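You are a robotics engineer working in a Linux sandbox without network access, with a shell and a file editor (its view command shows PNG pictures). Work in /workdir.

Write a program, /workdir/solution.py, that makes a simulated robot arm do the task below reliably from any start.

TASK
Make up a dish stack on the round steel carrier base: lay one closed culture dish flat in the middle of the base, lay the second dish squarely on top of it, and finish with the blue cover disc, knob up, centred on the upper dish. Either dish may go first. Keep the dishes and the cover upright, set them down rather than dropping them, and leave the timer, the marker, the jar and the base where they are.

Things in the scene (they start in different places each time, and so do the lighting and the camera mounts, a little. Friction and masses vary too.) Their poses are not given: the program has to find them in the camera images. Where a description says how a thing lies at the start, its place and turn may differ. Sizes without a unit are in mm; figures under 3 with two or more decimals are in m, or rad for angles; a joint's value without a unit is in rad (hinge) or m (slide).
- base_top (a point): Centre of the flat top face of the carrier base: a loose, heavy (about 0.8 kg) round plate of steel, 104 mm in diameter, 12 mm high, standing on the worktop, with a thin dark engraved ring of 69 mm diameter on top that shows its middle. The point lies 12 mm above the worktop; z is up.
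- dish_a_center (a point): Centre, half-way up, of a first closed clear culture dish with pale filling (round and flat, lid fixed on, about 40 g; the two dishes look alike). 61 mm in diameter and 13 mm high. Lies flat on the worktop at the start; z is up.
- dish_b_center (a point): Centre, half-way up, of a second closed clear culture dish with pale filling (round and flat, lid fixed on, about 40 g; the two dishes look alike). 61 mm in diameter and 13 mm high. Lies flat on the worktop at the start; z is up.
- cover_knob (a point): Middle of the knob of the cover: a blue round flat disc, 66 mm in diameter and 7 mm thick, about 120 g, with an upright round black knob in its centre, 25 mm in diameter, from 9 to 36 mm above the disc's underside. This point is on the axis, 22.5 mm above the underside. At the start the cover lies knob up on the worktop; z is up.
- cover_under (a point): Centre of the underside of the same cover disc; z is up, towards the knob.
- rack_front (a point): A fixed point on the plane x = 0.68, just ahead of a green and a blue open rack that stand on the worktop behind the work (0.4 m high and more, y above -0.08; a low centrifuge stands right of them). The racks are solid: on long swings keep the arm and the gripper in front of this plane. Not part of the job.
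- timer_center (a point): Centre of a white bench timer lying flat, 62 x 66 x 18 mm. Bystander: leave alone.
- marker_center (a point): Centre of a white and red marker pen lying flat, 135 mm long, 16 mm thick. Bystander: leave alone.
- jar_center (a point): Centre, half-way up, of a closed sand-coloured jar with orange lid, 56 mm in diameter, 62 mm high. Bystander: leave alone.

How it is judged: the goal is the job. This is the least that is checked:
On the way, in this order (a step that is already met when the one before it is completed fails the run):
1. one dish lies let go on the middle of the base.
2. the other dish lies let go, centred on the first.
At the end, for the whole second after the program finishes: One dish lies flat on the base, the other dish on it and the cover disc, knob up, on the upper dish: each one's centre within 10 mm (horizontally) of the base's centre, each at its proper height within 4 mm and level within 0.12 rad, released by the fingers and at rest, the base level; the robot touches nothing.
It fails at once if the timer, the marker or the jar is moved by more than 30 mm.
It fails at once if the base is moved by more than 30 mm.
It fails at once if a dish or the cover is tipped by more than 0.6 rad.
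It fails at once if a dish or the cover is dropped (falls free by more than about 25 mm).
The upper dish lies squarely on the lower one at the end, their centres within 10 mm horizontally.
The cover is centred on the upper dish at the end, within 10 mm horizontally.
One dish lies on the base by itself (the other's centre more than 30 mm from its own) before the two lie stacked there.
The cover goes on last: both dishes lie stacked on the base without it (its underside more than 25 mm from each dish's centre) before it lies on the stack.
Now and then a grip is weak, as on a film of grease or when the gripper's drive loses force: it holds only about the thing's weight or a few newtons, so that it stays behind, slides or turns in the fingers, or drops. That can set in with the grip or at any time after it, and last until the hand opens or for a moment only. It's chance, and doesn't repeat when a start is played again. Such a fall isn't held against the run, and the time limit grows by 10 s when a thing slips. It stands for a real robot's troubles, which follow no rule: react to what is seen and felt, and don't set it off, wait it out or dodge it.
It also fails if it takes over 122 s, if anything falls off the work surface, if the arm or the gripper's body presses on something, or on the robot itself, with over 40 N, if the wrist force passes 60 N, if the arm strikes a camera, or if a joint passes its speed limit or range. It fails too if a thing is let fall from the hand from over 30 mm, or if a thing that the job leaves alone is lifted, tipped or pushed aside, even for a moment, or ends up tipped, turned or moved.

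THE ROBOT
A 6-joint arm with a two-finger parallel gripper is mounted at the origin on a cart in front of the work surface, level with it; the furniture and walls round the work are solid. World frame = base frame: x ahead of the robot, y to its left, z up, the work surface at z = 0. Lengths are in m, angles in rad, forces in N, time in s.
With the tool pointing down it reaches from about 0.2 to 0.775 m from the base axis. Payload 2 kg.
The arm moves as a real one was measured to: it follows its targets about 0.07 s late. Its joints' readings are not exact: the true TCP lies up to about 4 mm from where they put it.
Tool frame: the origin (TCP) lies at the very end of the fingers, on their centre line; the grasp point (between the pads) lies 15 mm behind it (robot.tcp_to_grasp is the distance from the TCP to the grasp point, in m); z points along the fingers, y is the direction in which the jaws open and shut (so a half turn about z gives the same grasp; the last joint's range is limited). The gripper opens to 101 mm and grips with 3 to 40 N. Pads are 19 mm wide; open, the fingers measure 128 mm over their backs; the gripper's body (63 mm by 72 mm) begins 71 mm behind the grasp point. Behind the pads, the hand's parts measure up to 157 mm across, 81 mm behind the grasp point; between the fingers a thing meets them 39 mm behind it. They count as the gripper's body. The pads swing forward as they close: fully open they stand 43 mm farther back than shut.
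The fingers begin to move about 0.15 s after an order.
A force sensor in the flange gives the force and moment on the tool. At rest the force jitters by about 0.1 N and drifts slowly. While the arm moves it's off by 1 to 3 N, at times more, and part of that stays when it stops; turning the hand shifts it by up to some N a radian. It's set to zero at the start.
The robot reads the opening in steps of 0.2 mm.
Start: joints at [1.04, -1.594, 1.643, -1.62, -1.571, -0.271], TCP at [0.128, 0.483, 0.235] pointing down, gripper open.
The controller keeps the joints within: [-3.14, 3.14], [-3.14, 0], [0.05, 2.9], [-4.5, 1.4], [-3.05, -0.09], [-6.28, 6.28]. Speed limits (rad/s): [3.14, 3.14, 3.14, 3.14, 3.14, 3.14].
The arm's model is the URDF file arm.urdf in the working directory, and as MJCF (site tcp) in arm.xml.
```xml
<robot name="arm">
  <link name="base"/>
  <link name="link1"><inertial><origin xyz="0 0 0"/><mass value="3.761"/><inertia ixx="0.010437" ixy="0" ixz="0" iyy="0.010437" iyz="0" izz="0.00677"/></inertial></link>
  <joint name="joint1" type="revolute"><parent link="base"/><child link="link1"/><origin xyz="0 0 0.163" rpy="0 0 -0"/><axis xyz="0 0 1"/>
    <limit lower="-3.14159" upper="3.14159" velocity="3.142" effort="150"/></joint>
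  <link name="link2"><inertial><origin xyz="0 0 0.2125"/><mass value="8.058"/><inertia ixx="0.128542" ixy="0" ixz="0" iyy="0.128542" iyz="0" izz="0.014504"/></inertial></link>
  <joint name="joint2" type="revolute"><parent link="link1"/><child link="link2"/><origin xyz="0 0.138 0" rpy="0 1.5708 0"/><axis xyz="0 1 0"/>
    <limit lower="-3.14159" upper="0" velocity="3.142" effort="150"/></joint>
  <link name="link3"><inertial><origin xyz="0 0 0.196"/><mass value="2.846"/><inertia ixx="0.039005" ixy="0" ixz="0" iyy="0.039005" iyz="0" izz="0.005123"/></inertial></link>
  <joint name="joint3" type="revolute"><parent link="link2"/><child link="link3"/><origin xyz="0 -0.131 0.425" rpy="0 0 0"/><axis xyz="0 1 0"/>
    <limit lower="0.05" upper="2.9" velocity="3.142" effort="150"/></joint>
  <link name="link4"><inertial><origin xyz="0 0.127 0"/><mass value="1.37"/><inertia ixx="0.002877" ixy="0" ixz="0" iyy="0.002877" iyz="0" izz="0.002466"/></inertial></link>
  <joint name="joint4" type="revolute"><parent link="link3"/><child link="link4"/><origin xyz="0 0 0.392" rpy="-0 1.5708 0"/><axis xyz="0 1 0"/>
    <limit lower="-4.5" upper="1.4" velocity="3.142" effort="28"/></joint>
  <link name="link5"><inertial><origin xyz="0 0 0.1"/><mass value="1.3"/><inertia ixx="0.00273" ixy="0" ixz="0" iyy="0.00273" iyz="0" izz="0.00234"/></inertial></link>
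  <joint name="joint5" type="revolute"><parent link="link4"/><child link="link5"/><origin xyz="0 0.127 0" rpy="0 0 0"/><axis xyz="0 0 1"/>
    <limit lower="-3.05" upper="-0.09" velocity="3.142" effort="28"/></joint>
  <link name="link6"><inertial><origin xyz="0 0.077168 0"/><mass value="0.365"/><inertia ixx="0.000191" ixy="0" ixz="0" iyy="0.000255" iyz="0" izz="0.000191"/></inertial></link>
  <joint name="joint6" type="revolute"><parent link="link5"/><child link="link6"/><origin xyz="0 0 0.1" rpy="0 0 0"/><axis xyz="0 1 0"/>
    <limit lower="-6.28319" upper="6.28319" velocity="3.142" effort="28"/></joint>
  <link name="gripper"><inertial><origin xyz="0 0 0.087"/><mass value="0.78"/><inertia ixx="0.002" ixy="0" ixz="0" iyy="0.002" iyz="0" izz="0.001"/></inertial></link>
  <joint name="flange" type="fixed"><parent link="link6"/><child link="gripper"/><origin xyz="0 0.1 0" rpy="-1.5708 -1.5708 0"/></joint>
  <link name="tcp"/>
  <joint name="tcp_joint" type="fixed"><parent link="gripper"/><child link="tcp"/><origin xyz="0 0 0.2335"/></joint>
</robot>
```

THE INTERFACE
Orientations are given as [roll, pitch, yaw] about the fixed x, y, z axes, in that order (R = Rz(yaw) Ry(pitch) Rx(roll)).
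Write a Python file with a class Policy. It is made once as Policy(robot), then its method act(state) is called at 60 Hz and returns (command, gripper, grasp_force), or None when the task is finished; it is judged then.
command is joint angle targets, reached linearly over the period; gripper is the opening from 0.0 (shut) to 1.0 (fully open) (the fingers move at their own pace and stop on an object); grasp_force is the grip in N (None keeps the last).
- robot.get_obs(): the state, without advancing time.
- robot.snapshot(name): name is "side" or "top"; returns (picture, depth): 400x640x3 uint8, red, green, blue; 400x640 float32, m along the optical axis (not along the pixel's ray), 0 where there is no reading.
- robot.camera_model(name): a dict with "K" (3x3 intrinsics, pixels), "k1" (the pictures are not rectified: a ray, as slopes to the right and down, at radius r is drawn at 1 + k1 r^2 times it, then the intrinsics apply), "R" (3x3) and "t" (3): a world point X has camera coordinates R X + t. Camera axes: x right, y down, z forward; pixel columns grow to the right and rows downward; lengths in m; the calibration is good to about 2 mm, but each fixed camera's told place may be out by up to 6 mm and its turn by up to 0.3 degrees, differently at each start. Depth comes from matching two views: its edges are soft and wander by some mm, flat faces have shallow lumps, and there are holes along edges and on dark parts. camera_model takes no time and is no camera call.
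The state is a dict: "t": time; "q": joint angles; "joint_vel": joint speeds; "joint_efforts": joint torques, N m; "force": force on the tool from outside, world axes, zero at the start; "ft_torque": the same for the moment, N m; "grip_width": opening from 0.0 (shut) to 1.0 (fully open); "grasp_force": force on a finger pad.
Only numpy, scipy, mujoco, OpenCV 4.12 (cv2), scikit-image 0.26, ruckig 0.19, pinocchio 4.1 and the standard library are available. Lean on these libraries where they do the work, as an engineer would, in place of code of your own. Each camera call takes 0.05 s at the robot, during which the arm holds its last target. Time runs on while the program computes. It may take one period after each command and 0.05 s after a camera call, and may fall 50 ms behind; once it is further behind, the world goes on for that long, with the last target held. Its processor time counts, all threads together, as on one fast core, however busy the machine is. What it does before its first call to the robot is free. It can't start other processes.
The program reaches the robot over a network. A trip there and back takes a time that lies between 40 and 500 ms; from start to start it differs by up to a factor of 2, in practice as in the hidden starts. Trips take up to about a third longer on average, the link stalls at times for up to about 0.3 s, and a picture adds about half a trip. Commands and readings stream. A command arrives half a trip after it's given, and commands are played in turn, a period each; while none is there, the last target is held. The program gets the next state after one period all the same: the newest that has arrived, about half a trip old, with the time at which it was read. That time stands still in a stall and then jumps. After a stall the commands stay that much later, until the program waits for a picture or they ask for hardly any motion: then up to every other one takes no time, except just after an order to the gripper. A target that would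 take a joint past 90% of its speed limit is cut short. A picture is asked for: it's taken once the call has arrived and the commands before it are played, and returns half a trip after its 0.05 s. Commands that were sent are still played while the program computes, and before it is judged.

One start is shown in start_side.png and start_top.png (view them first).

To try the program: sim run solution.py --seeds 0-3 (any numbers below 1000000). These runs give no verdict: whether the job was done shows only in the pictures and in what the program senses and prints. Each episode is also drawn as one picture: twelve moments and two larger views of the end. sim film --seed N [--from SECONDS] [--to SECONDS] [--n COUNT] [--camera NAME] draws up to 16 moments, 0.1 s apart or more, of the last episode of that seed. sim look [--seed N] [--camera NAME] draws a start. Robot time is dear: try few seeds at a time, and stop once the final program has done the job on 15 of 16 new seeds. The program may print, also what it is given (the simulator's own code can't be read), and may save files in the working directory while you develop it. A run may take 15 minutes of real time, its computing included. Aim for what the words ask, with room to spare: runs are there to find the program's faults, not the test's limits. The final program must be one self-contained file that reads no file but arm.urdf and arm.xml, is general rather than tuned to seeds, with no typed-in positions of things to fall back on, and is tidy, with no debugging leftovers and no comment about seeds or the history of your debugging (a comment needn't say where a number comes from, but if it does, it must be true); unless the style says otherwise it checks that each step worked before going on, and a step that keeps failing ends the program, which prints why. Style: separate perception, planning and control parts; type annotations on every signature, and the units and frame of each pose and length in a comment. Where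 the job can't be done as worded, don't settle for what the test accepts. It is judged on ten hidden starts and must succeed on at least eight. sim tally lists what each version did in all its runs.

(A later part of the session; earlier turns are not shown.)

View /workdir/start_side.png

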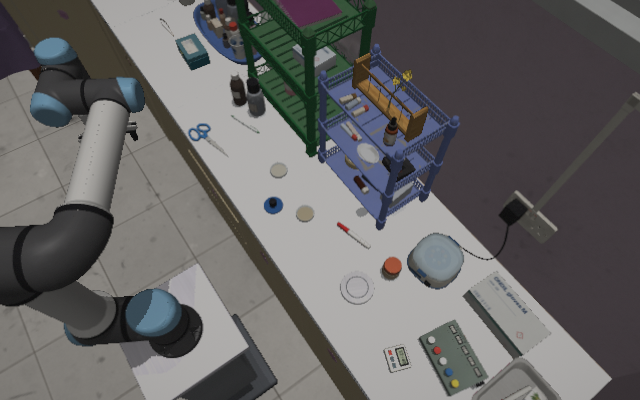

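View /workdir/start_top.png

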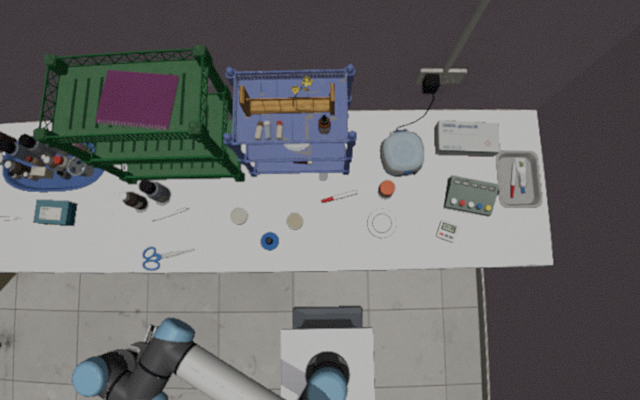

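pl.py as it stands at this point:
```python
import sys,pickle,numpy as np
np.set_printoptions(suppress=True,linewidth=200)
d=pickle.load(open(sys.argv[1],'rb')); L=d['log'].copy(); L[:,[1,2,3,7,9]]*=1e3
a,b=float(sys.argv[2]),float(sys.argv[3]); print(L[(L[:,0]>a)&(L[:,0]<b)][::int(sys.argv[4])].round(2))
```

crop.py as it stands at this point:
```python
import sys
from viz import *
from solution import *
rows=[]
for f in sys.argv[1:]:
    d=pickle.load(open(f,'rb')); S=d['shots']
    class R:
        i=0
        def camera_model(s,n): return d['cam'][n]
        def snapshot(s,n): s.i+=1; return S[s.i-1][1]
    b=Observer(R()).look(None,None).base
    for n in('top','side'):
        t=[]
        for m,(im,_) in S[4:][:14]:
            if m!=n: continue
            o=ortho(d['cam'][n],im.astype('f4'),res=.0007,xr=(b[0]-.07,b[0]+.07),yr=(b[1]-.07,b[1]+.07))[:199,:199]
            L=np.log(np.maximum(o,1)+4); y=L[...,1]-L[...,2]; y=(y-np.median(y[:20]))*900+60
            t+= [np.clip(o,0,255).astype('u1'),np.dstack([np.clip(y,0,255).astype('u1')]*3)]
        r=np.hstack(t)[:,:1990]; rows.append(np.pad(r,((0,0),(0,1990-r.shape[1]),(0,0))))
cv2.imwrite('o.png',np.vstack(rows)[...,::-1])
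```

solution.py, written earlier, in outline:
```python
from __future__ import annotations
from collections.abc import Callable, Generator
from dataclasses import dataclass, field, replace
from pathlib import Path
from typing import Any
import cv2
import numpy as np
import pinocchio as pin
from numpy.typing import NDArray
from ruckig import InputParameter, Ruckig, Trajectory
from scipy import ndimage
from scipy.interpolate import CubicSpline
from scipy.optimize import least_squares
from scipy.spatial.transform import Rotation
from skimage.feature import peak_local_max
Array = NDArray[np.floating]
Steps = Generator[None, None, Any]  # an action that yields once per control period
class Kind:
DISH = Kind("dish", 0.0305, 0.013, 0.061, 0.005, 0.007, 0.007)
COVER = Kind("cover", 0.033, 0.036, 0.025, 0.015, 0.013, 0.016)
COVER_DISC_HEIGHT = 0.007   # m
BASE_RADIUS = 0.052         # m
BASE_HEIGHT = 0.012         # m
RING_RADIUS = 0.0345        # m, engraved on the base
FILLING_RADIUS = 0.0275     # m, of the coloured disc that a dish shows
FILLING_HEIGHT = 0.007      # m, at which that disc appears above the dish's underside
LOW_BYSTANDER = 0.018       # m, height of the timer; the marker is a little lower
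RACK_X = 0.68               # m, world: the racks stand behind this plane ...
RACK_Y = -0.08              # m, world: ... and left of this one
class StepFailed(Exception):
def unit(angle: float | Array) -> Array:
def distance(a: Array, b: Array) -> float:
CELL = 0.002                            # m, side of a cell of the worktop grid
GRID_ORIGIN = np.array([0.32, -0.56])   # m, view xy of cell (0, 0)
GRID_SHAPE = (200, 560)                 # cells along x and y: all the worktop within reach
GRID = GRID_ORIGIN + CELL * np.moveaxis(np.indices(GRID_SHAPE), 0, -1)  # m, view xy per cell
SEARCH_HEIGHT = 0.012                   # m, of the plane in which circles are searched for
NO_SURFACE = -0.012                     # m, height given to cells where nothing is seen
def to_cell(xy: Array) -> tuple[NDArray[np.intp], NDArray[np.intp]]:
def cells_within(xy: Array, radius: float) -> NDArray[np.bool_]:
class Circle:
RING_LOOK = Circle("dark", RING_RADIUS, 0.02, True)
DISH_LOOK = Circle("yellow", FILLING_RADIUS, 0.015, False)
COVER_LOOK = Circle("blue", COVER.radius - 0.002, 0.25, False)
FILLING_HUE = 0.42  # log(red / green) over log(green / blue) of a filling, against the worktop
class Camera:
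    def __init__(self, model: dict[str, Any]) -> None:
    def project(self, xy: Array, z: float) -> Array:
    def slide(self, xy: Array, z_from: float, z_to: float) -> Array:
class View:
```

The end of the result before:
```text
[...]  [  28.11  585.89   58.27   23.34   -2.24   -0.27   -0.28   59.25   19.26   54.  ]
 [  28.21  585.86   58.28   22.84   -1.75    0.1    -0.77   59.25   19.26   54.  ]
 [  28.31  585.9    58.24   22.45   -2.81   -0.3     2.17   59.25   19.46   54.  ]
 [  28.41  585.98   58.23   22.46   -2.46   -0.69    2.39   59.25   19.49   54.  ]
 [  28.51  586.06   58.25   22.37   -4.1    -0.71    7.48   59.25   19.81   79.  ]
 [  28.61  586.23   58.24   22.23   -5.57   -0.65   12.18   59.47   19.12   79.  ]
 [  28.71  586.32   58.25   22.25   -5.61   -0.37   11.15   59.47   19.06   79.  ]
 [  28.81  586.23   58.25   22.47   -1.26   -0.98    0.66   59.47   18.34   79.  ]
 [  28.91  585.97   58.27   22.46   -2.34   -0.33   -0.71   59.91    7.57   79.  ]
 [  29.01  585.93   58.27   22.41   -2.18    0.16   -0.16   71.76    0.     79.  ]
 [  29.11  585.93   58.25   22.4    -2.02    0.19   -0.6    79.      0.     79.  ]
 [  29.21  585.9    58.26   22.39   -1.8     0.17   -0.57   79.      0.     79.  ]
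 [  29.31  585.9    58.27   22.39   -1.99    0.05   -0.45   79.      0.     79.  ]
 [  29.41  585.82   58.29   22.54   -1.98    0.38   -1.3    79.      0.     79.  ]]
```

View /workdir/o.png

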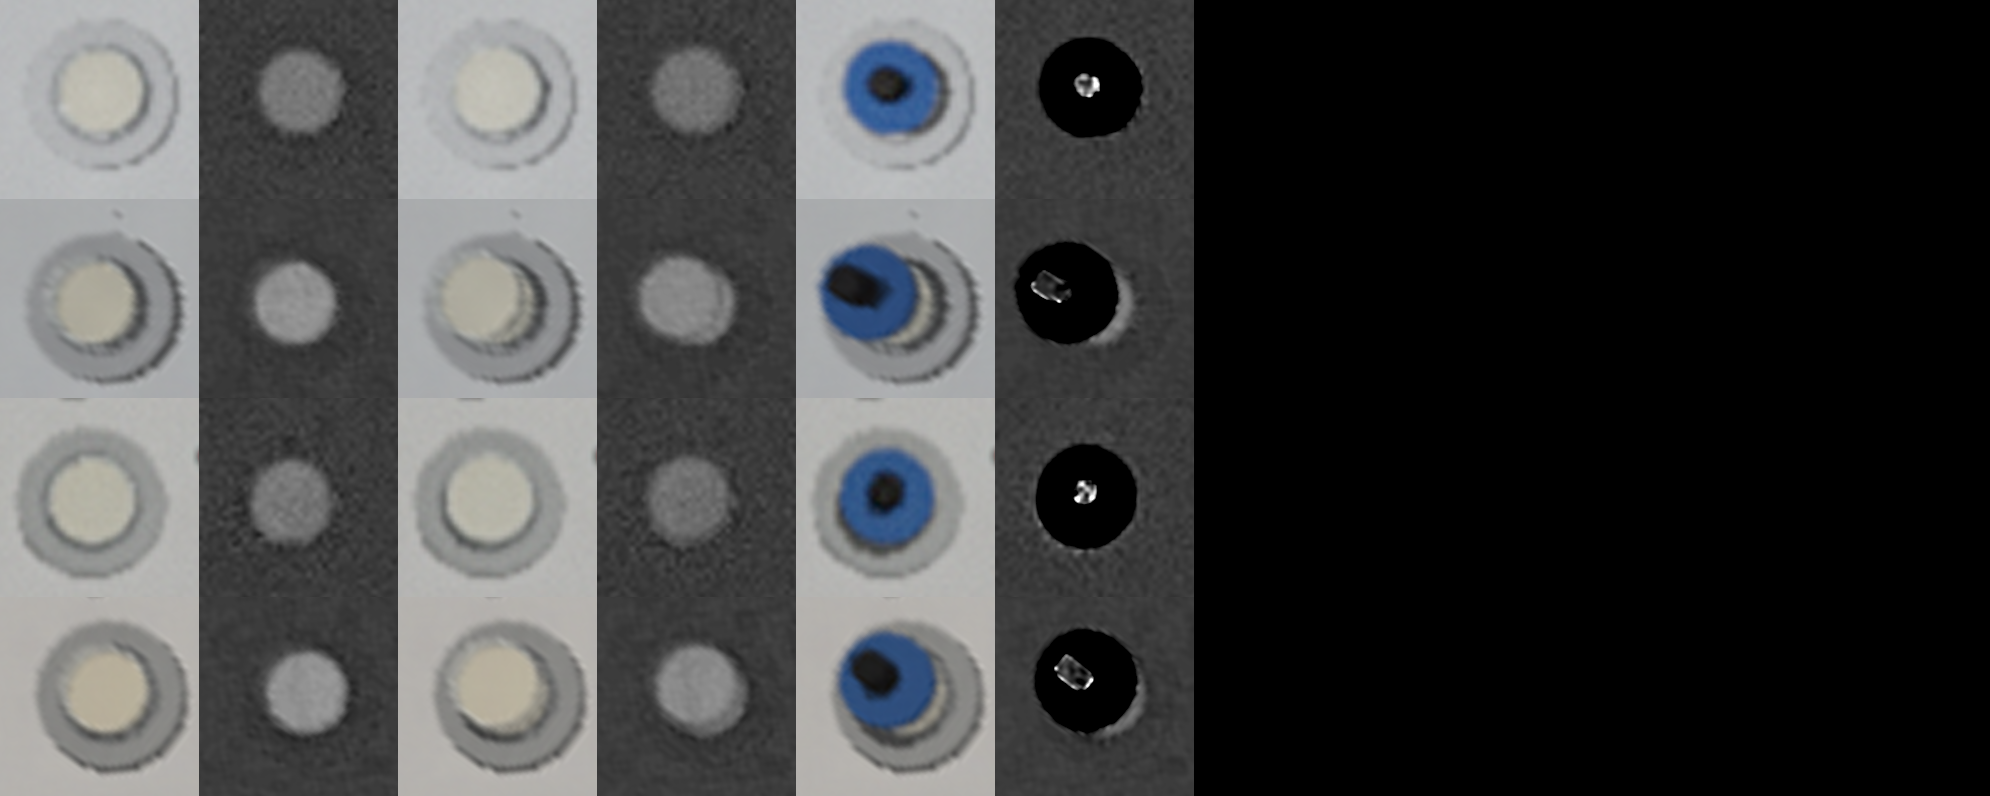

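```bash
cd /workdir; sim run dbg.py --seeds 17,27,11,15 2>&1 | grep -v drawn
```

```text
seed 17: ran (50.42 s, 1.35 s of it while the program computed)
  peaks (forces smoothed over 0.04 s; joint_speed as a share of its limit): {'wrist_N': 18.04, 'joint_speed': 0.63}
  printed:
       PLAN dish [ 627.2 -153.1] 0.0 [0. 0.] -> [420.6 360.3] 12 yaw 1.12 -0.45 lean 0.00 open 90 caut 1 carry 19 spread 5.0 b [0. 0.]
         creep 4.2-8.1 touched False above floor 0.4 w 90.0 F 0.0
         creep 13.1-13.8 touched True above floor 8.2 w 59.2 F 19.2
     17.1 s  the dish lies 6.5 mm from where it was meant to
       PLAN dish [419.8 353.9] 12.0 [0. 0.] -> [420.6 360.3] 12 yaw 0.60 0.60 lean 0.00 open 83 caut 0 carry 19 spread 2.6 b [5.2 4.1]
         creep 21.5-23.6 touched True above floor 2.8 w 59.7 F 13.7
     26.9 s  the dish lies 1.0 mm from where it was meant to
       PLAN dish [ 448.4 -248. ] 0.0 [0. 0.] -> [421.1 360.3] 25 yaw 0.60 0.60 lean 0.00 open 79 caut 0 carry 32 spread 1.2 b [4.7 4.4]
     32.0 s  the dish slipped out as it was lifted
       PLAN dish [ 446.7 -245.6] 0.0 [0. 0.] -> [421.2 360.2] 25 yaw 0.60 0.60 lean 0.00 open 79 caut 0 carry 32 spread 1.2 b [4.7 4.4]
         creep 43.4-45.6 touched True above floor 3.0 w 59.7 F 13.6
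     48.9 s  the dish lies 2.8 mm from where it was meant to
     48.9 s  giving up: there is no room for the fingers beside the dish
    data/r218100_1967.pk
seed 27: ran (18.37 s, 0.77 s of it while the program computed)
  peaks (forces smoothed over 0.04 s; joint_speed as a share of its limit): {'wrist_N': 13.05, 'joint_speed': 0.62}
  printed:
       PLAN dish [470.7  -8.4] 0.0 [0. 0.] -> [ 564.5 -126.8] 12 yaw 0.60 -0.97 lean 0.00 open 90 caut 1 carry 19 spread 5.0 b [0. 0.]
         creep 4.3-8.8 touched False above floor 0.4 w 90.0 F 0.0
         creep 12.2-12.7 touched True above floor 9.0 w 59.0 F 20.0
     16.8 s  the dish lies 1.8 mm from where it was meant to
     16.8 s  giving up: there is no free route for the dish
    data/r218064_1966.pk
seed 11: ran (7.15 s, 0.2 s of it while the program computed)
  peaks (forces smoothed over 0.04 s; joint_speed as a share of its limit): {'wrist_N': 0.02, 'joint_speed': 0.0}
  printed:
      0.0 s  the base is not to be seen
      1.9 s  the base is not to be seen
      3.8 s  the base is not to be seen
      5.6 s  giving up: the pictures do not show where everything is
    data/r218058_1968.pk
seed 15: ran (47.22 s, 1.02 s of it while the program computed)
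  peaks (forces smoothed over 0.04 s; joint_speed as a share of its limit): {'wrist_N': 14.74, 'joint_speed': 0.63}
  printed:
       PLAN dish [478.7  17.5] 0.0 [0. 0.] -> [486.3 308.8] 12 yaw 0.60 -0.97 lean 0.00 open 90 caut 1 carry 19 spread 5.0 b [0. 0.]
         creep 4.3-8.7 touched False above floor 0.4 w 90.0 F 0.0
         creep 12.7-15.0 touched True above floor 3.4 w 59.7 F 13.5
     18.4 s  the dish lies 1.0 mm from where it was meant to
       PLAN dish [ 573.6 -288. ] 0.0 [0. 0.] -> [486.  308.4] 25 yaw 0.60 0.60 lean 0.00 open 81 caut 0 carry 32 spread 1.9 b [1.1 0.1]
         creep 27.3-29.9 touched True above floor 2.3 w 59.9 F 13.5
     33.4 s  the dish lies 0.9 mm from where it was meant to
       PLAN cover [610.3 379.2] 0.0 [0. 0.] -> [486.2 309. ] 38 yaw 0.51 0.51 lean -0.12 open 54 caut 0 carry 54 spread 0.9 b [ 1.5 -0.4]
         creep 39.3-42.3 touched True above floor 1.7 w 24.1 F 11.1
     45.7 s  the cover lies 0.9 mm from where it was meant to
     45.7 s  the stack stands; seen 1.0, 0.6, 1.2 mm off the base's centre, from the bottom up
    data/r218097_1969.pk
4 run
```

```bash
cd /workdir; python pl.py data/r218100_1967.pk 8.8 14.3 6;  python pl.py data/r218064_1966.pk 9.6 13.3 5; python pl.py data/r218100_1967.pk 30.3 32.6 3; python crop.py data/r218100_1967.pk data/r218064_1966.pk
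```

View /workdir/o.png

```text
[[   8.82  627.24 -153.08  -12.13    0.65    1.04    0.52   80.31    0.     62.44]
 [   8.92  627.24 -153.14   -9.69    0.03    0.13   -0.33   74.83    0.     61.03]
 [   9.02  627.24 -153.12   -7.9     1.04   -0.15   -0.57   69.56    0.     54.  ]
 [   9.12  627.27 -153.13   -6.79    1.06   -0.28    0.64   64.95    0.26   54.  ]
 [   9.22  627.26 -153.15   -6.4     0.95    0.68    0.68   62.1     0.19   54.  ]
 [   9.32  627.23 -153.14   -6.4     1.9     0.48    0.89   60.56    0.07   54.  ]
 [   9.42  627.36 -153.22   -6.19    0.43    0.72    3.02   59.91   12.55   54.  ]
 [   9.52  627.37 -153.18   -6.17    0.59    0.76    2.92   59.91   12.55   54.  ]
 [   9.62  627.36 -153.19   -6.15    0.94    0.6     1.85   59.91   12.49   54.  ]
 [   9.72  627.03 -153.03   -5.03   -0.2    -0.82   -1.86   59.69   13.26   54.  ]
 [   9.82  627.03 -153.05    0.75    0.63   -0.61   -0.74   59.69   13.26   54.  ]
 [   9.92  627.21 -153.11    8.23    0.92    0.29    0.44   59.69   13.26   54.  ]
 [  10.02  627.35 -153.2    12.24    0.47   -0.29    0.9    59.69   13.26   54.  ]
 [  10.12  627.26 -153.12   12.63    0.53    0.1     0.1    59.69   13.26   54.  ]
 [  10.22  627.15 -153.08   12.53    0.49    0.07    0.3    59.69   13.26   54.  ]
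 [  10.32  627.16 -153.09   12.54    0.42    0.42   -0.1    59.69   13.26   54.  ]
 [  10.41  626.63 -152.81   12.52    0.6    -0.43    0.24   60.13    6.42   54.  ]
 [  10.52  624.15 -151.4    12.45    1.28   -1.11   -0.59   59.25   18.61   54.  ]
 [  10.62  619.42 -148.52   12.44    1.34   -0.19    0.2    59.25   18.61   54.  ]
 [  10.72  611.91 -143.18   12.44    1.71    0.28   -0.18   59.25   18.61   54.  ]
 [  10.82  601.41 -134.63   12.45    0.92   -0.18    0.18   59.25   18.62   54.  ]
 [  10.92  589.17 -123.36   12.47    1.32   -0.38    0.77   59.25   18.62   54.  ]
 [  11.02  575.99 -109.99   12.51    2.67    0.25    0.75   59.25   18.63   54.  ]
 [  11.12  562.13  -94.68   12.51    2.33   -0.39   -0.41   59.25   18.63   54.  ]
 [  11.22  547.79  -77.58   12.5     1.92    0.26    0.33   59.25   18.63   54.  ]
 [  11.32  533.18  -58.77   12.54    1.69   -1.1    -0.31   59.25   18.63   54.  ]
 [  11.42  518.47  -38.36   12.52    2.2    -1.82   -0.37   59.25   18.63   54.  ]
 [  11.52  503.9   -16.57   12.53    1.02   -0.42    0.32   59.25   18.63   54.  ]
 [  11.62  489.65    6.57   12.56    0.63   -1.5    -0.15   59.25   18.63   54.  ]
 [  11.72  475.88   30.88   12.55    2.35   -1.53    0.43   59.25   18.63   54.  ]
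 [  11.82  462.86   56.29   12.54    3.06   -1.04   -0.46   59.25   18.63   54.  ]
 [  11.92  450.74   82.61   12.55    3.26   -0.09   -0.16   59.25   18.63   54.  ]
 [  12.02  439.72  109.77   12.53    2.     -1.83    1.01   59.25   18.63   54.  ]
 [  12.12  430.1   137.6    12.58    4.02   -2.12    0.2    59.25   18.63   54.  ]
 [  12.22  421.87  166.01   12.49    1.34   -1.66    0.32   59.25   18.63   54.  ]
 [  12.32  415.46  194.87   12.56    2.52   -1.16   -0.18   59.25   18.63   54.  ]
 [  12.42  410.94  224.05   12.59    1.72   -2.7    -0.04   59.25   18.63   54.  ]
 [  12.52  408.52  253.44   12.62    1.43   -1.64    0.43   59.25   18.63   54.  ]
 [  12.62  408.4   282.87   12.59    0.92   -0.77    0.5    59.25   18.63   54.  ]
 [  12.72  410.58  310.74   12.6     2.35    0.17    0.96   59.25   18.63   54.  ]
 [  12.82  414.02  333.22   12.57    2.98   -1.03    0.49   59.25   18.63   54.  ]
 [  12.92  417.41  348.79   12.52    2.3    -0.51    0.87   59.25   18.63   54.  ]
 [  13.02  419.66  357.49   12.46    3.02   -1.87    0.27   59.25   18.63   54.  ]
 [  13.12  420.44  360.17   12.44    2.44   -2.18   -0.53   59.25   18.63   54.  ]
 [  13.22  420.5   360.36   12.47    2.11   -2.49   -0.13   59.25   18.63   54.  ]
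 [  13.32  420.57  360.31   12.51    1.97   -2.7    -0.17   59.25   18.63   54.  ]
 [  13.42  420.55  360.28   12.51    2.2    -2.47   -0.26   59.25   18.63   54.  ]
 [  13.52  420.58  360.31   12.08    2.1    -1.65   -0.04   59.25   18.63   54.  ]
 [  13.62  420.53  360.28   11.46    1.37   -2.33    0.03   59.25   18.69   54.  ]
 [  13.72  420.54  360.31   11.46    1.1    -2.72    0.57   59.25   18.7    54.  ]
 [  13.82  420.63  360.32   11.2    -3.28   -5.09   10.96   59.25   19.49   79.  ]
 [  13.92  420.65  360.36   11.11   -5.29   -6.25   14.66   59.25   18.07   79.  ]
 [  14.02  420.64  360.34   11.09   -5.16   -6.17   14.52   59.25   17.97   79.  ]
 [  14.12  420.61  360.37   11.37    1.81   -2.23   -0.46   59.25   16.78   79.  ]
 [  14.22  420.63  360.33   11.34    1.82   -2.07    0.06   67.59    0.     79.  ]]
[[   9.62  470.7    -8.36  -10.08   -1.33   -1.86   -0.85   75.7     0.     54.  ]
 [   9.7   470.74   -8.38   -8.43   -1.55   -0.92    0.2    71.32    0.     54.  ]
 [   9.78  470.73   -8.37   -7.29   -2.12   -1.64    0.57   67.15    0.     54.  ]
 [   9.87  470.73   -8.37   -6.61   -1.99   -1.11   -0.6    63.86    0.04   54.  ]
 [   9.95  470.76   -8.36   -6.41   -1.94   -1.31   -0.05   61.66    0.11   54.  ]
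 [  10.03  470.7    -8.37   -6.42   -2.18   -0.38   -0.75   60.56    0.03   54.  ]
 [  10.12  470.88   -8.42   -6.25   -1.81   -1.21    3.05   59.91   11.69   54.  ]
 [  10.2   470.9    -8.41   -6.23   -1.6    -1.2     3.17   59.91   11.69   54.  ]
 [  10.28  470.87   -8.42   -6.26   -1.89   -1.46    2.74   59.91   11.69   54.  ]
 [  10.37  470.87   -8.43   -6.24   -1.72   -1.36    2.73   59.91   11.77   54.  ]
 [  10.46  470.62   -8.34   -5.62   -1.7    -0.65   -1.53   59.69   13.23   54.  ]
 [  10.52  470.47   -8.31   -3.08   -1.46   -1.71   -2.67   59.69   13.23   54.  ]
 [  10.62  470.56   -8.32    3.39   -1.67   -0.89   -0.88   59.69   13.23   54.  ]
 [  10.7   470.76   -8.37    9.27   -1.63   -1.61   -0.61   59.69   13.23   54.  ]
 [  10.78  470.84   -8.4    12.15   -1.54   -0.81    0.25   59.69   13.23   54.  ]
 [  10.88  470.77   -8.38   12.62   -1.69   -0.71   -0.62   59.69   13.23   54.  ]
 [  10.95  470.69   -8.38   12.56   -1.72   -0.5    -0.71   59.69   13.23   54.  ]
 [  11.03  470.68   -8.35   12.56   -1.65   -0.67   -0.69   59.69   13.23   54.  ]
 [  11.12  470.66   -8.37   12.53   -1.61   -0.5    -0.46   59.69   13.23   54.  ]
 [  11.2   471.01   -8.78   12.55   -1.82   -0.21   -0.57   60.13    5.3    54.  ]
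 [  11.29  473.24  -11.58   12.47   -2.95   -0.99   -0.63   59.03   19.35   54.  ]
 [  11.38  478.02  -17.58   12.56   -2.98   -0.27   -0.19   59.03   19.34   54.  ]
 [  11.45  484.61  -25.86   12.58   -2.48   -0.31   -0.91   59.03   19.35   54.  ]
 [  11.53  494.18  -37.92   12.62   -2.97   -1.11   -0.92   59.03   19.36   54.  ]
 [  11.62  504.81  -51.35   12.6    -4.64   -1.37    0.35   59.03   19.36   54.  ]
 [  11.7   515.62  -65.04   12.6    -2.93   -1.77   -0.82   59.03   19.36   54.  ]
 [  11.78  526.39  -78.69   12.58   -3.98   -1.37   -0.34   59.03   19.36   54.  ]
 [  11.87  537.14  -92.23   12.56   -4.81    0.19    0.25   59.03   19.36   54.  ]
 [  11.95  547.28 -105.09   12.57   -4.23   -1.01   -0.35   59.03   19.36   54.  ]
 [  12.03  555.33 -115.38   12.52   -4.14   -0.17   -0.43   59.03   19.36   54.  ]
 [  12.12  560.79 -122.3    12.47   -4.79   -1.01   -0.64   59.03   19.36   54.  ]
 [  12.21  563.75 -126.06   12.47   -4.65   -0.11   -0.15   59.03   19.36   54.  ]
 [  12.28  564.37 -126.81   12.45   -5.85    0.24   -0.51   59.03   19.36   54.  ]
 [  12.37  564.42 -126.84   12.47   -5.98    0.46   -0.73   59.03   19.36   54.  ]
 [  12.45  564.44 -126.84   12.52   -6.48    0.5    -0.47   59.03   19.36   54.  ]
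 [  12.53  564.43 -126.81   12.52   -6.48    0.38   -0.73   59.03   19.36   54.  ]
 [  12.62  564.42 -126.82   12.53   -6.24    0.54   -0.65   59.03   19.36   54.  ]
 [  12.7   564.48 -126.83   12.24   -6.47    1.13   -0.39   59.03   19.41   54.  ]
 [  12.78  564.54 -126.85   12.    -10.67    3.12   10.22   59.03   19.62   79.  ]
 [  12.87  564.54 -126.86   12.01  -10.78    3.07    9.7    59.03   19.58   79.  ]
 [  12.96  564.52 -126.85   12.01  -10.82    3.06    9.84   59.03   19.58   79.  ]
 [  13.03  564.47 -126.84   11.97   -9.87    2.37    7.13   59.25   18.39   79.  ]
 [  13.12  564.53 -126.82   12.19   -5.99    1.4    -0.36   59.25   17.81   79.  ]
 [  13.2   564.46 -126.82   12.1    -5.27    0.7    -0.28   65.17    0.     79.  ]
 [  13.28  564.46 -126.8    12.1    -5.54    1.03    0.08   75.92    0.     79.  ]]
[[  30.32  453.12 -243.65   -7.58    1.87    0.12    0.46   67.81    0.     54.  ]
 [  30.37  453.14 -243.66   -7.19    1.66    0.01    0.54   66.05    0.     54.  ]
 [  30.42  453.11 -243.65   -6.89    1.94    0.21    1.14   64.73    0.19   54.  ]
 [  30.47  453.16 -243.68   -6.63    1.18   -0.03    1.18   63.42    0.15   54.  ]
 [  30.52  453.16 -243.71   -6.47    1.81    0.04    1.38   62.32    0.08   54.  ]
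 [  30.57  453.16 -243.72   -6.41    2.01    0.29    1.07   61.66    0.02   54.  ]
 [  30.62  453.14 -243.67   -6.43    2.06    0.46    1.25   61.22    0.04   54.  ]
 [  30.67  453.1  -243.66   -6.45    2.25   -0.23    1.23   60.56    0.03   54.  ]
 [  30.72  453.28 -243.8    -6.22    1.1     0.68    4.23   59.91   11.7    54.  ]
 [  30.77  453.23 -243.77   -6.24    1.34    0.57    4.     59.91   11.71   54.  ]
 [  30.82  453.26 -243.8    -6.21    1.35    0.48    4.03   59.91   11.71   54.  ]
 [  30.87  453.26 -243.77   -6.24    2.12    0.25    1.86   59.69   13.27   54.  ]
 [  30.92  453.16 -243.68   -6.37    1.65   -0.02   -0.18   60.34    3.45   54.  ]
 [  30.97  453.12 -243.62   -6.4     2.01   -0.2    -0.06   60.34    1.32   54.  ]
 [  31.02  453.06 -243.6    -6.11    1.96   -0.44   -0.39   60.34    1.05   54.  ]
 [  31.07  452.99 -243.57   -4.95    2.54   -0.51   -1.37   60.34    0.94   54.  ]
 [  31.12  452.91 -243.5    -2.41    1.92    0.     -1.38   60.34    0.76   54.  ]
 [  31.17  452.94 -243.5     1.67    1.23    1.1    -1.58   60.34    0.86   54.  ]
 [  31.22  452.99 -243.59    6.78    1.27    0.23   -0.26   58.37    0.     54.  ]
 [  31.27  453.05 -243.63   12.26    1.28    0.2     0.41   53.1     0.     54.  ]
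 [  31.32  453.16 -243.69   17.42    1.76   -0.18    0.83   53.98    0.     54.  ]
 [  31.37  453.27 -243.78   21.57    0.64   -0.52    0.6    53.98    0.     54.  ]
 [  31.42  453.31 -243.84   24.21    1.52   -0.04    0.71   53.98    0.     54.  ]
 [  31.47  453.31 -243.81   25.36    1.58    0.26    0.74   53.98    0.     79.  ]
 [  31.52  453.27 -243.78   25.68    1.35    0.41    1.02   53.98    0.     79.  ]
 [  31.57  453.18 -243.7    25.65    1.36    0.16    0.65   53.98    0.     79.  ]
 [  31.62  453.14 -243.68   25.63    1.76   -0.      0.34   53.98    0.     79.  ]
 [  31.66  453.11 -243.64   25.57    1.68    0.17    0.45   53.98    0.     79.  ]
 [  31.72  453.12 -243.65   25.58    1.57    0.06    0.46   53.98    0.     79.  ]
 [  31.77  453.11 -243.66   25.56    1.65   -0.04    0.3    53.98    0.     79.  ]
 [  31.82  453.1  -243.67   25.55    1.4     0.13    0.14   53.98    0.     79.  ]
 [  31.87  453.11 -243.66   25.55    1.41    0.03    0.67   57.93    0.     79.  ]
 [  31.92  453.11 -243.66   25.56    1.42   -0.14    0.61   64.29    0.     79.  ]
 [  31.97  453.12 -243.64   25.55    1.19   -0.08    0.76   70.66    0.     79.  ]
 [  32.02  453.13 -243.65   25.58    1.46    0.16    0.63   77.02    0.     79.  ]
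 [  32.07  453.13 -243.67   25.57    1.51   -0.32    0.05   79.      0.     79.  ]
 [  32.12  453.12 -243.65   25.55    1.43   -0.17    0.11   79.      0.     79.  ]
 [  32.17  453.11 -243.66   25.55    1.37   -0.06    0.45   79.      0.     79.  ]
 [  32.22  453.08 -243.69   25.55    1.59    0.08    0.18   79.      0.     79.  ]
 [  32.27  453.11 -243.64   25.58    1.52   -0.25    0.22   79.      0.     79.  ]
 [  32.32  453.05 -243.59   25.73    1.8     0.32   -0.44   79.      0.     79.  ]
 [  32.37  452.98 -243.51   26.91    1.04   -0.     -1.43   79.      0.     79.  ]
 [  32.42  452.76 -243.37   30.46    1.25   -0.74   -1.28   79.      0.     79.  ]
 [  32.47  452.71 -243.33   37.42    2.05   -0.44    0.26   79.      0.     79.  ]
 [  32.52  452.79 -243.38   47.29   -0.12   -0.94   -0.44   79.      0.     79.  ]
 [  32.57  452.98 -243.54   58.83    0.54    0.4     0.79   79.      0.     79.  ]]
```

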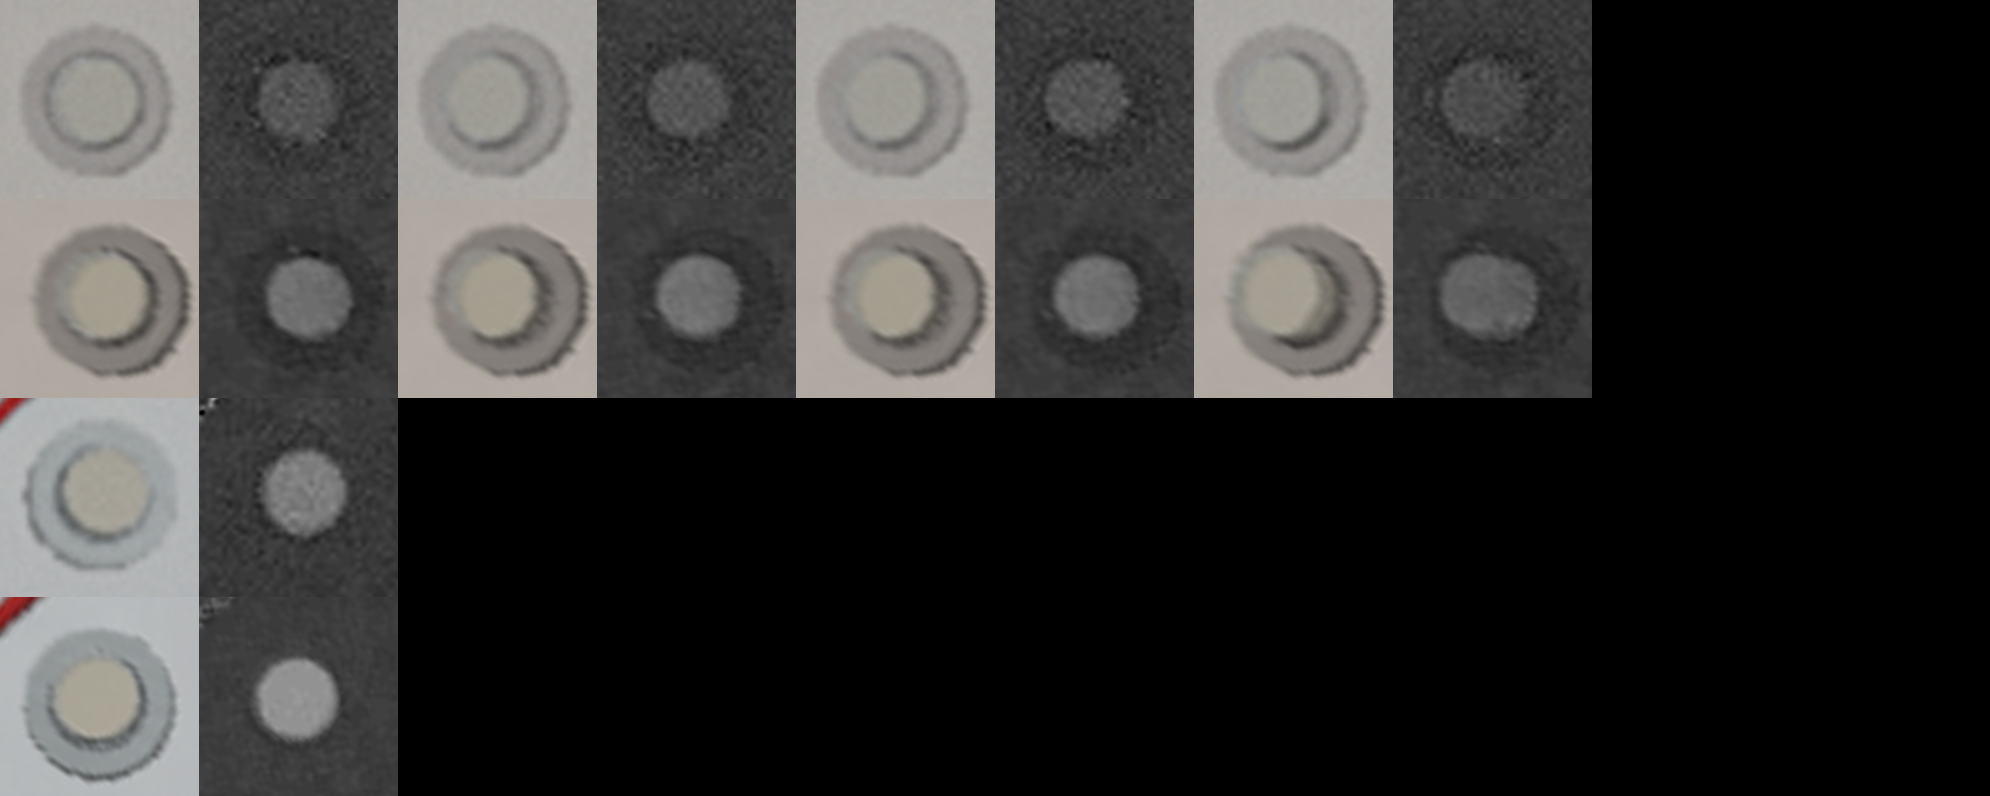

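```bash
cd /workdir; cat > replay.py <<'E'
import sys,pickle
import solution as S
from solution import *
np.set_printoptions(suppress=True,precision=4)
def replay(f,draw=None,verbose=True):
    d=pickle.load(open(f,'rb')); sh=d['shots']
    class R:
        i=0
        def camera_model(s,n): return d['cam'][n]
        def snapshot(s,n):
            s.i+=1; assert sh[s.i-1][0]==n; return sh[s.i-1][1]
    r=R(); o=Observer(r); sc=None; moved=None; out=[]
    while r.i<len(sh):
        try: sc=o.look(sc,moved)
        except StepFailed as e: print('  LOOK FAIL',e); continue
        out.append(sc)
        job=next_job(sc,0 if moved is None else job.level); 
        if verbose: print(' ',[(((t.xy-sc.base)*1e3).round(1).tolist(),round(t.z*1e3)) for t in sc.things],job and job.level)
        if job is None: break
        moved=job.thing
        try: p=plan_job(sc,job,.005 if len(out)==1 else .0012)
        except StepFailed as e: print('  PLAN FAIL',e,job.thing.xy)
    return o,out
if __name__=='__main__':
    ims=[]
    for f in sys.argv[1:]:
        print(f); o,out=replay(f)
        if out: ims.append(cv2.applyColorMap(np.clip(out[-1].clutter/.07*255,0,255).astype('u1'),cv2.COLORMAP_JET)[::-1,::-1])
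        else:
            for v in o.views:
                s=v.circle_score(RING_LOOK); p=peak_local_max(s,min_distance=9,num_peaks=3); print(GRID[p[:,0],p[:,1]],s[p[:,0],p[:,1]])
                ims.append(np.dstack([np.clip(200-v.plan('dark')*300,0,255).astype('u1')[::-1,::-1]]*3))
    cv2.imwrite('h.png',cv2.resize(np.vstack(ims),None,fx=2,fy=2))
E
python replay.py data/r218100_1967.pk data/r218064_1966.pk data/r218058_1968.pk
```

View /workdir/h.png

```text
data/r218100_1967.pk
  [([206.6, -513.4], 0), ([27.8, -608.7], 0), ([82.6, -147.0], 0)] 0
  [([-0.8, -6.5], 12), ([27.6, -608.3], 0), ([82.6, -146.9], 0)] 0
  [([1.0, -0.1], 12), ([27.9, -608.3], 0), ([82.7, -147.0], 0)] 1
  [([1.2, -0.2], 12), ([26.1, -605.9], 0), ([82.6, -147.0], 0)] 1
  [([1.1, 2.7], 12), ([243.5, -419.6], 0), ([82.6, -147.0], 0)] 1
  PLAN FAIL there is no room for the fingers beside the dish [ 0.664  -0.0593]
data/r218064_1966.pk
  [([-93.8, 118.5], 0), ([78.9, 406.3], 0), ([-65.8, 421.4], 0)] 0
  [([-0.1, -1.8], 12), ([79.0, 406.1], 0), ([-65.9, 421.4], 0)] 1
  PLAN FAIL there is no free route for the dish [0.6435 0.2792]
data/r218058_1968.pk
  LOOK FAIL the base is not to be seen
  LOOK FAIL the base is not to be seen
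  LOOK FAIL the base is not to be seen
[[ 0.538 -0.27 ]
 [ 0.462 -0.382]
 [ 0.692  0.348]] [0.5048 0.2929 0.2567]
[[ 0.552 -0.268]
 [ 0.544 -0.288]
 [ 0.484 -0.384]] [0.8029 0.2498 0.2462]
```

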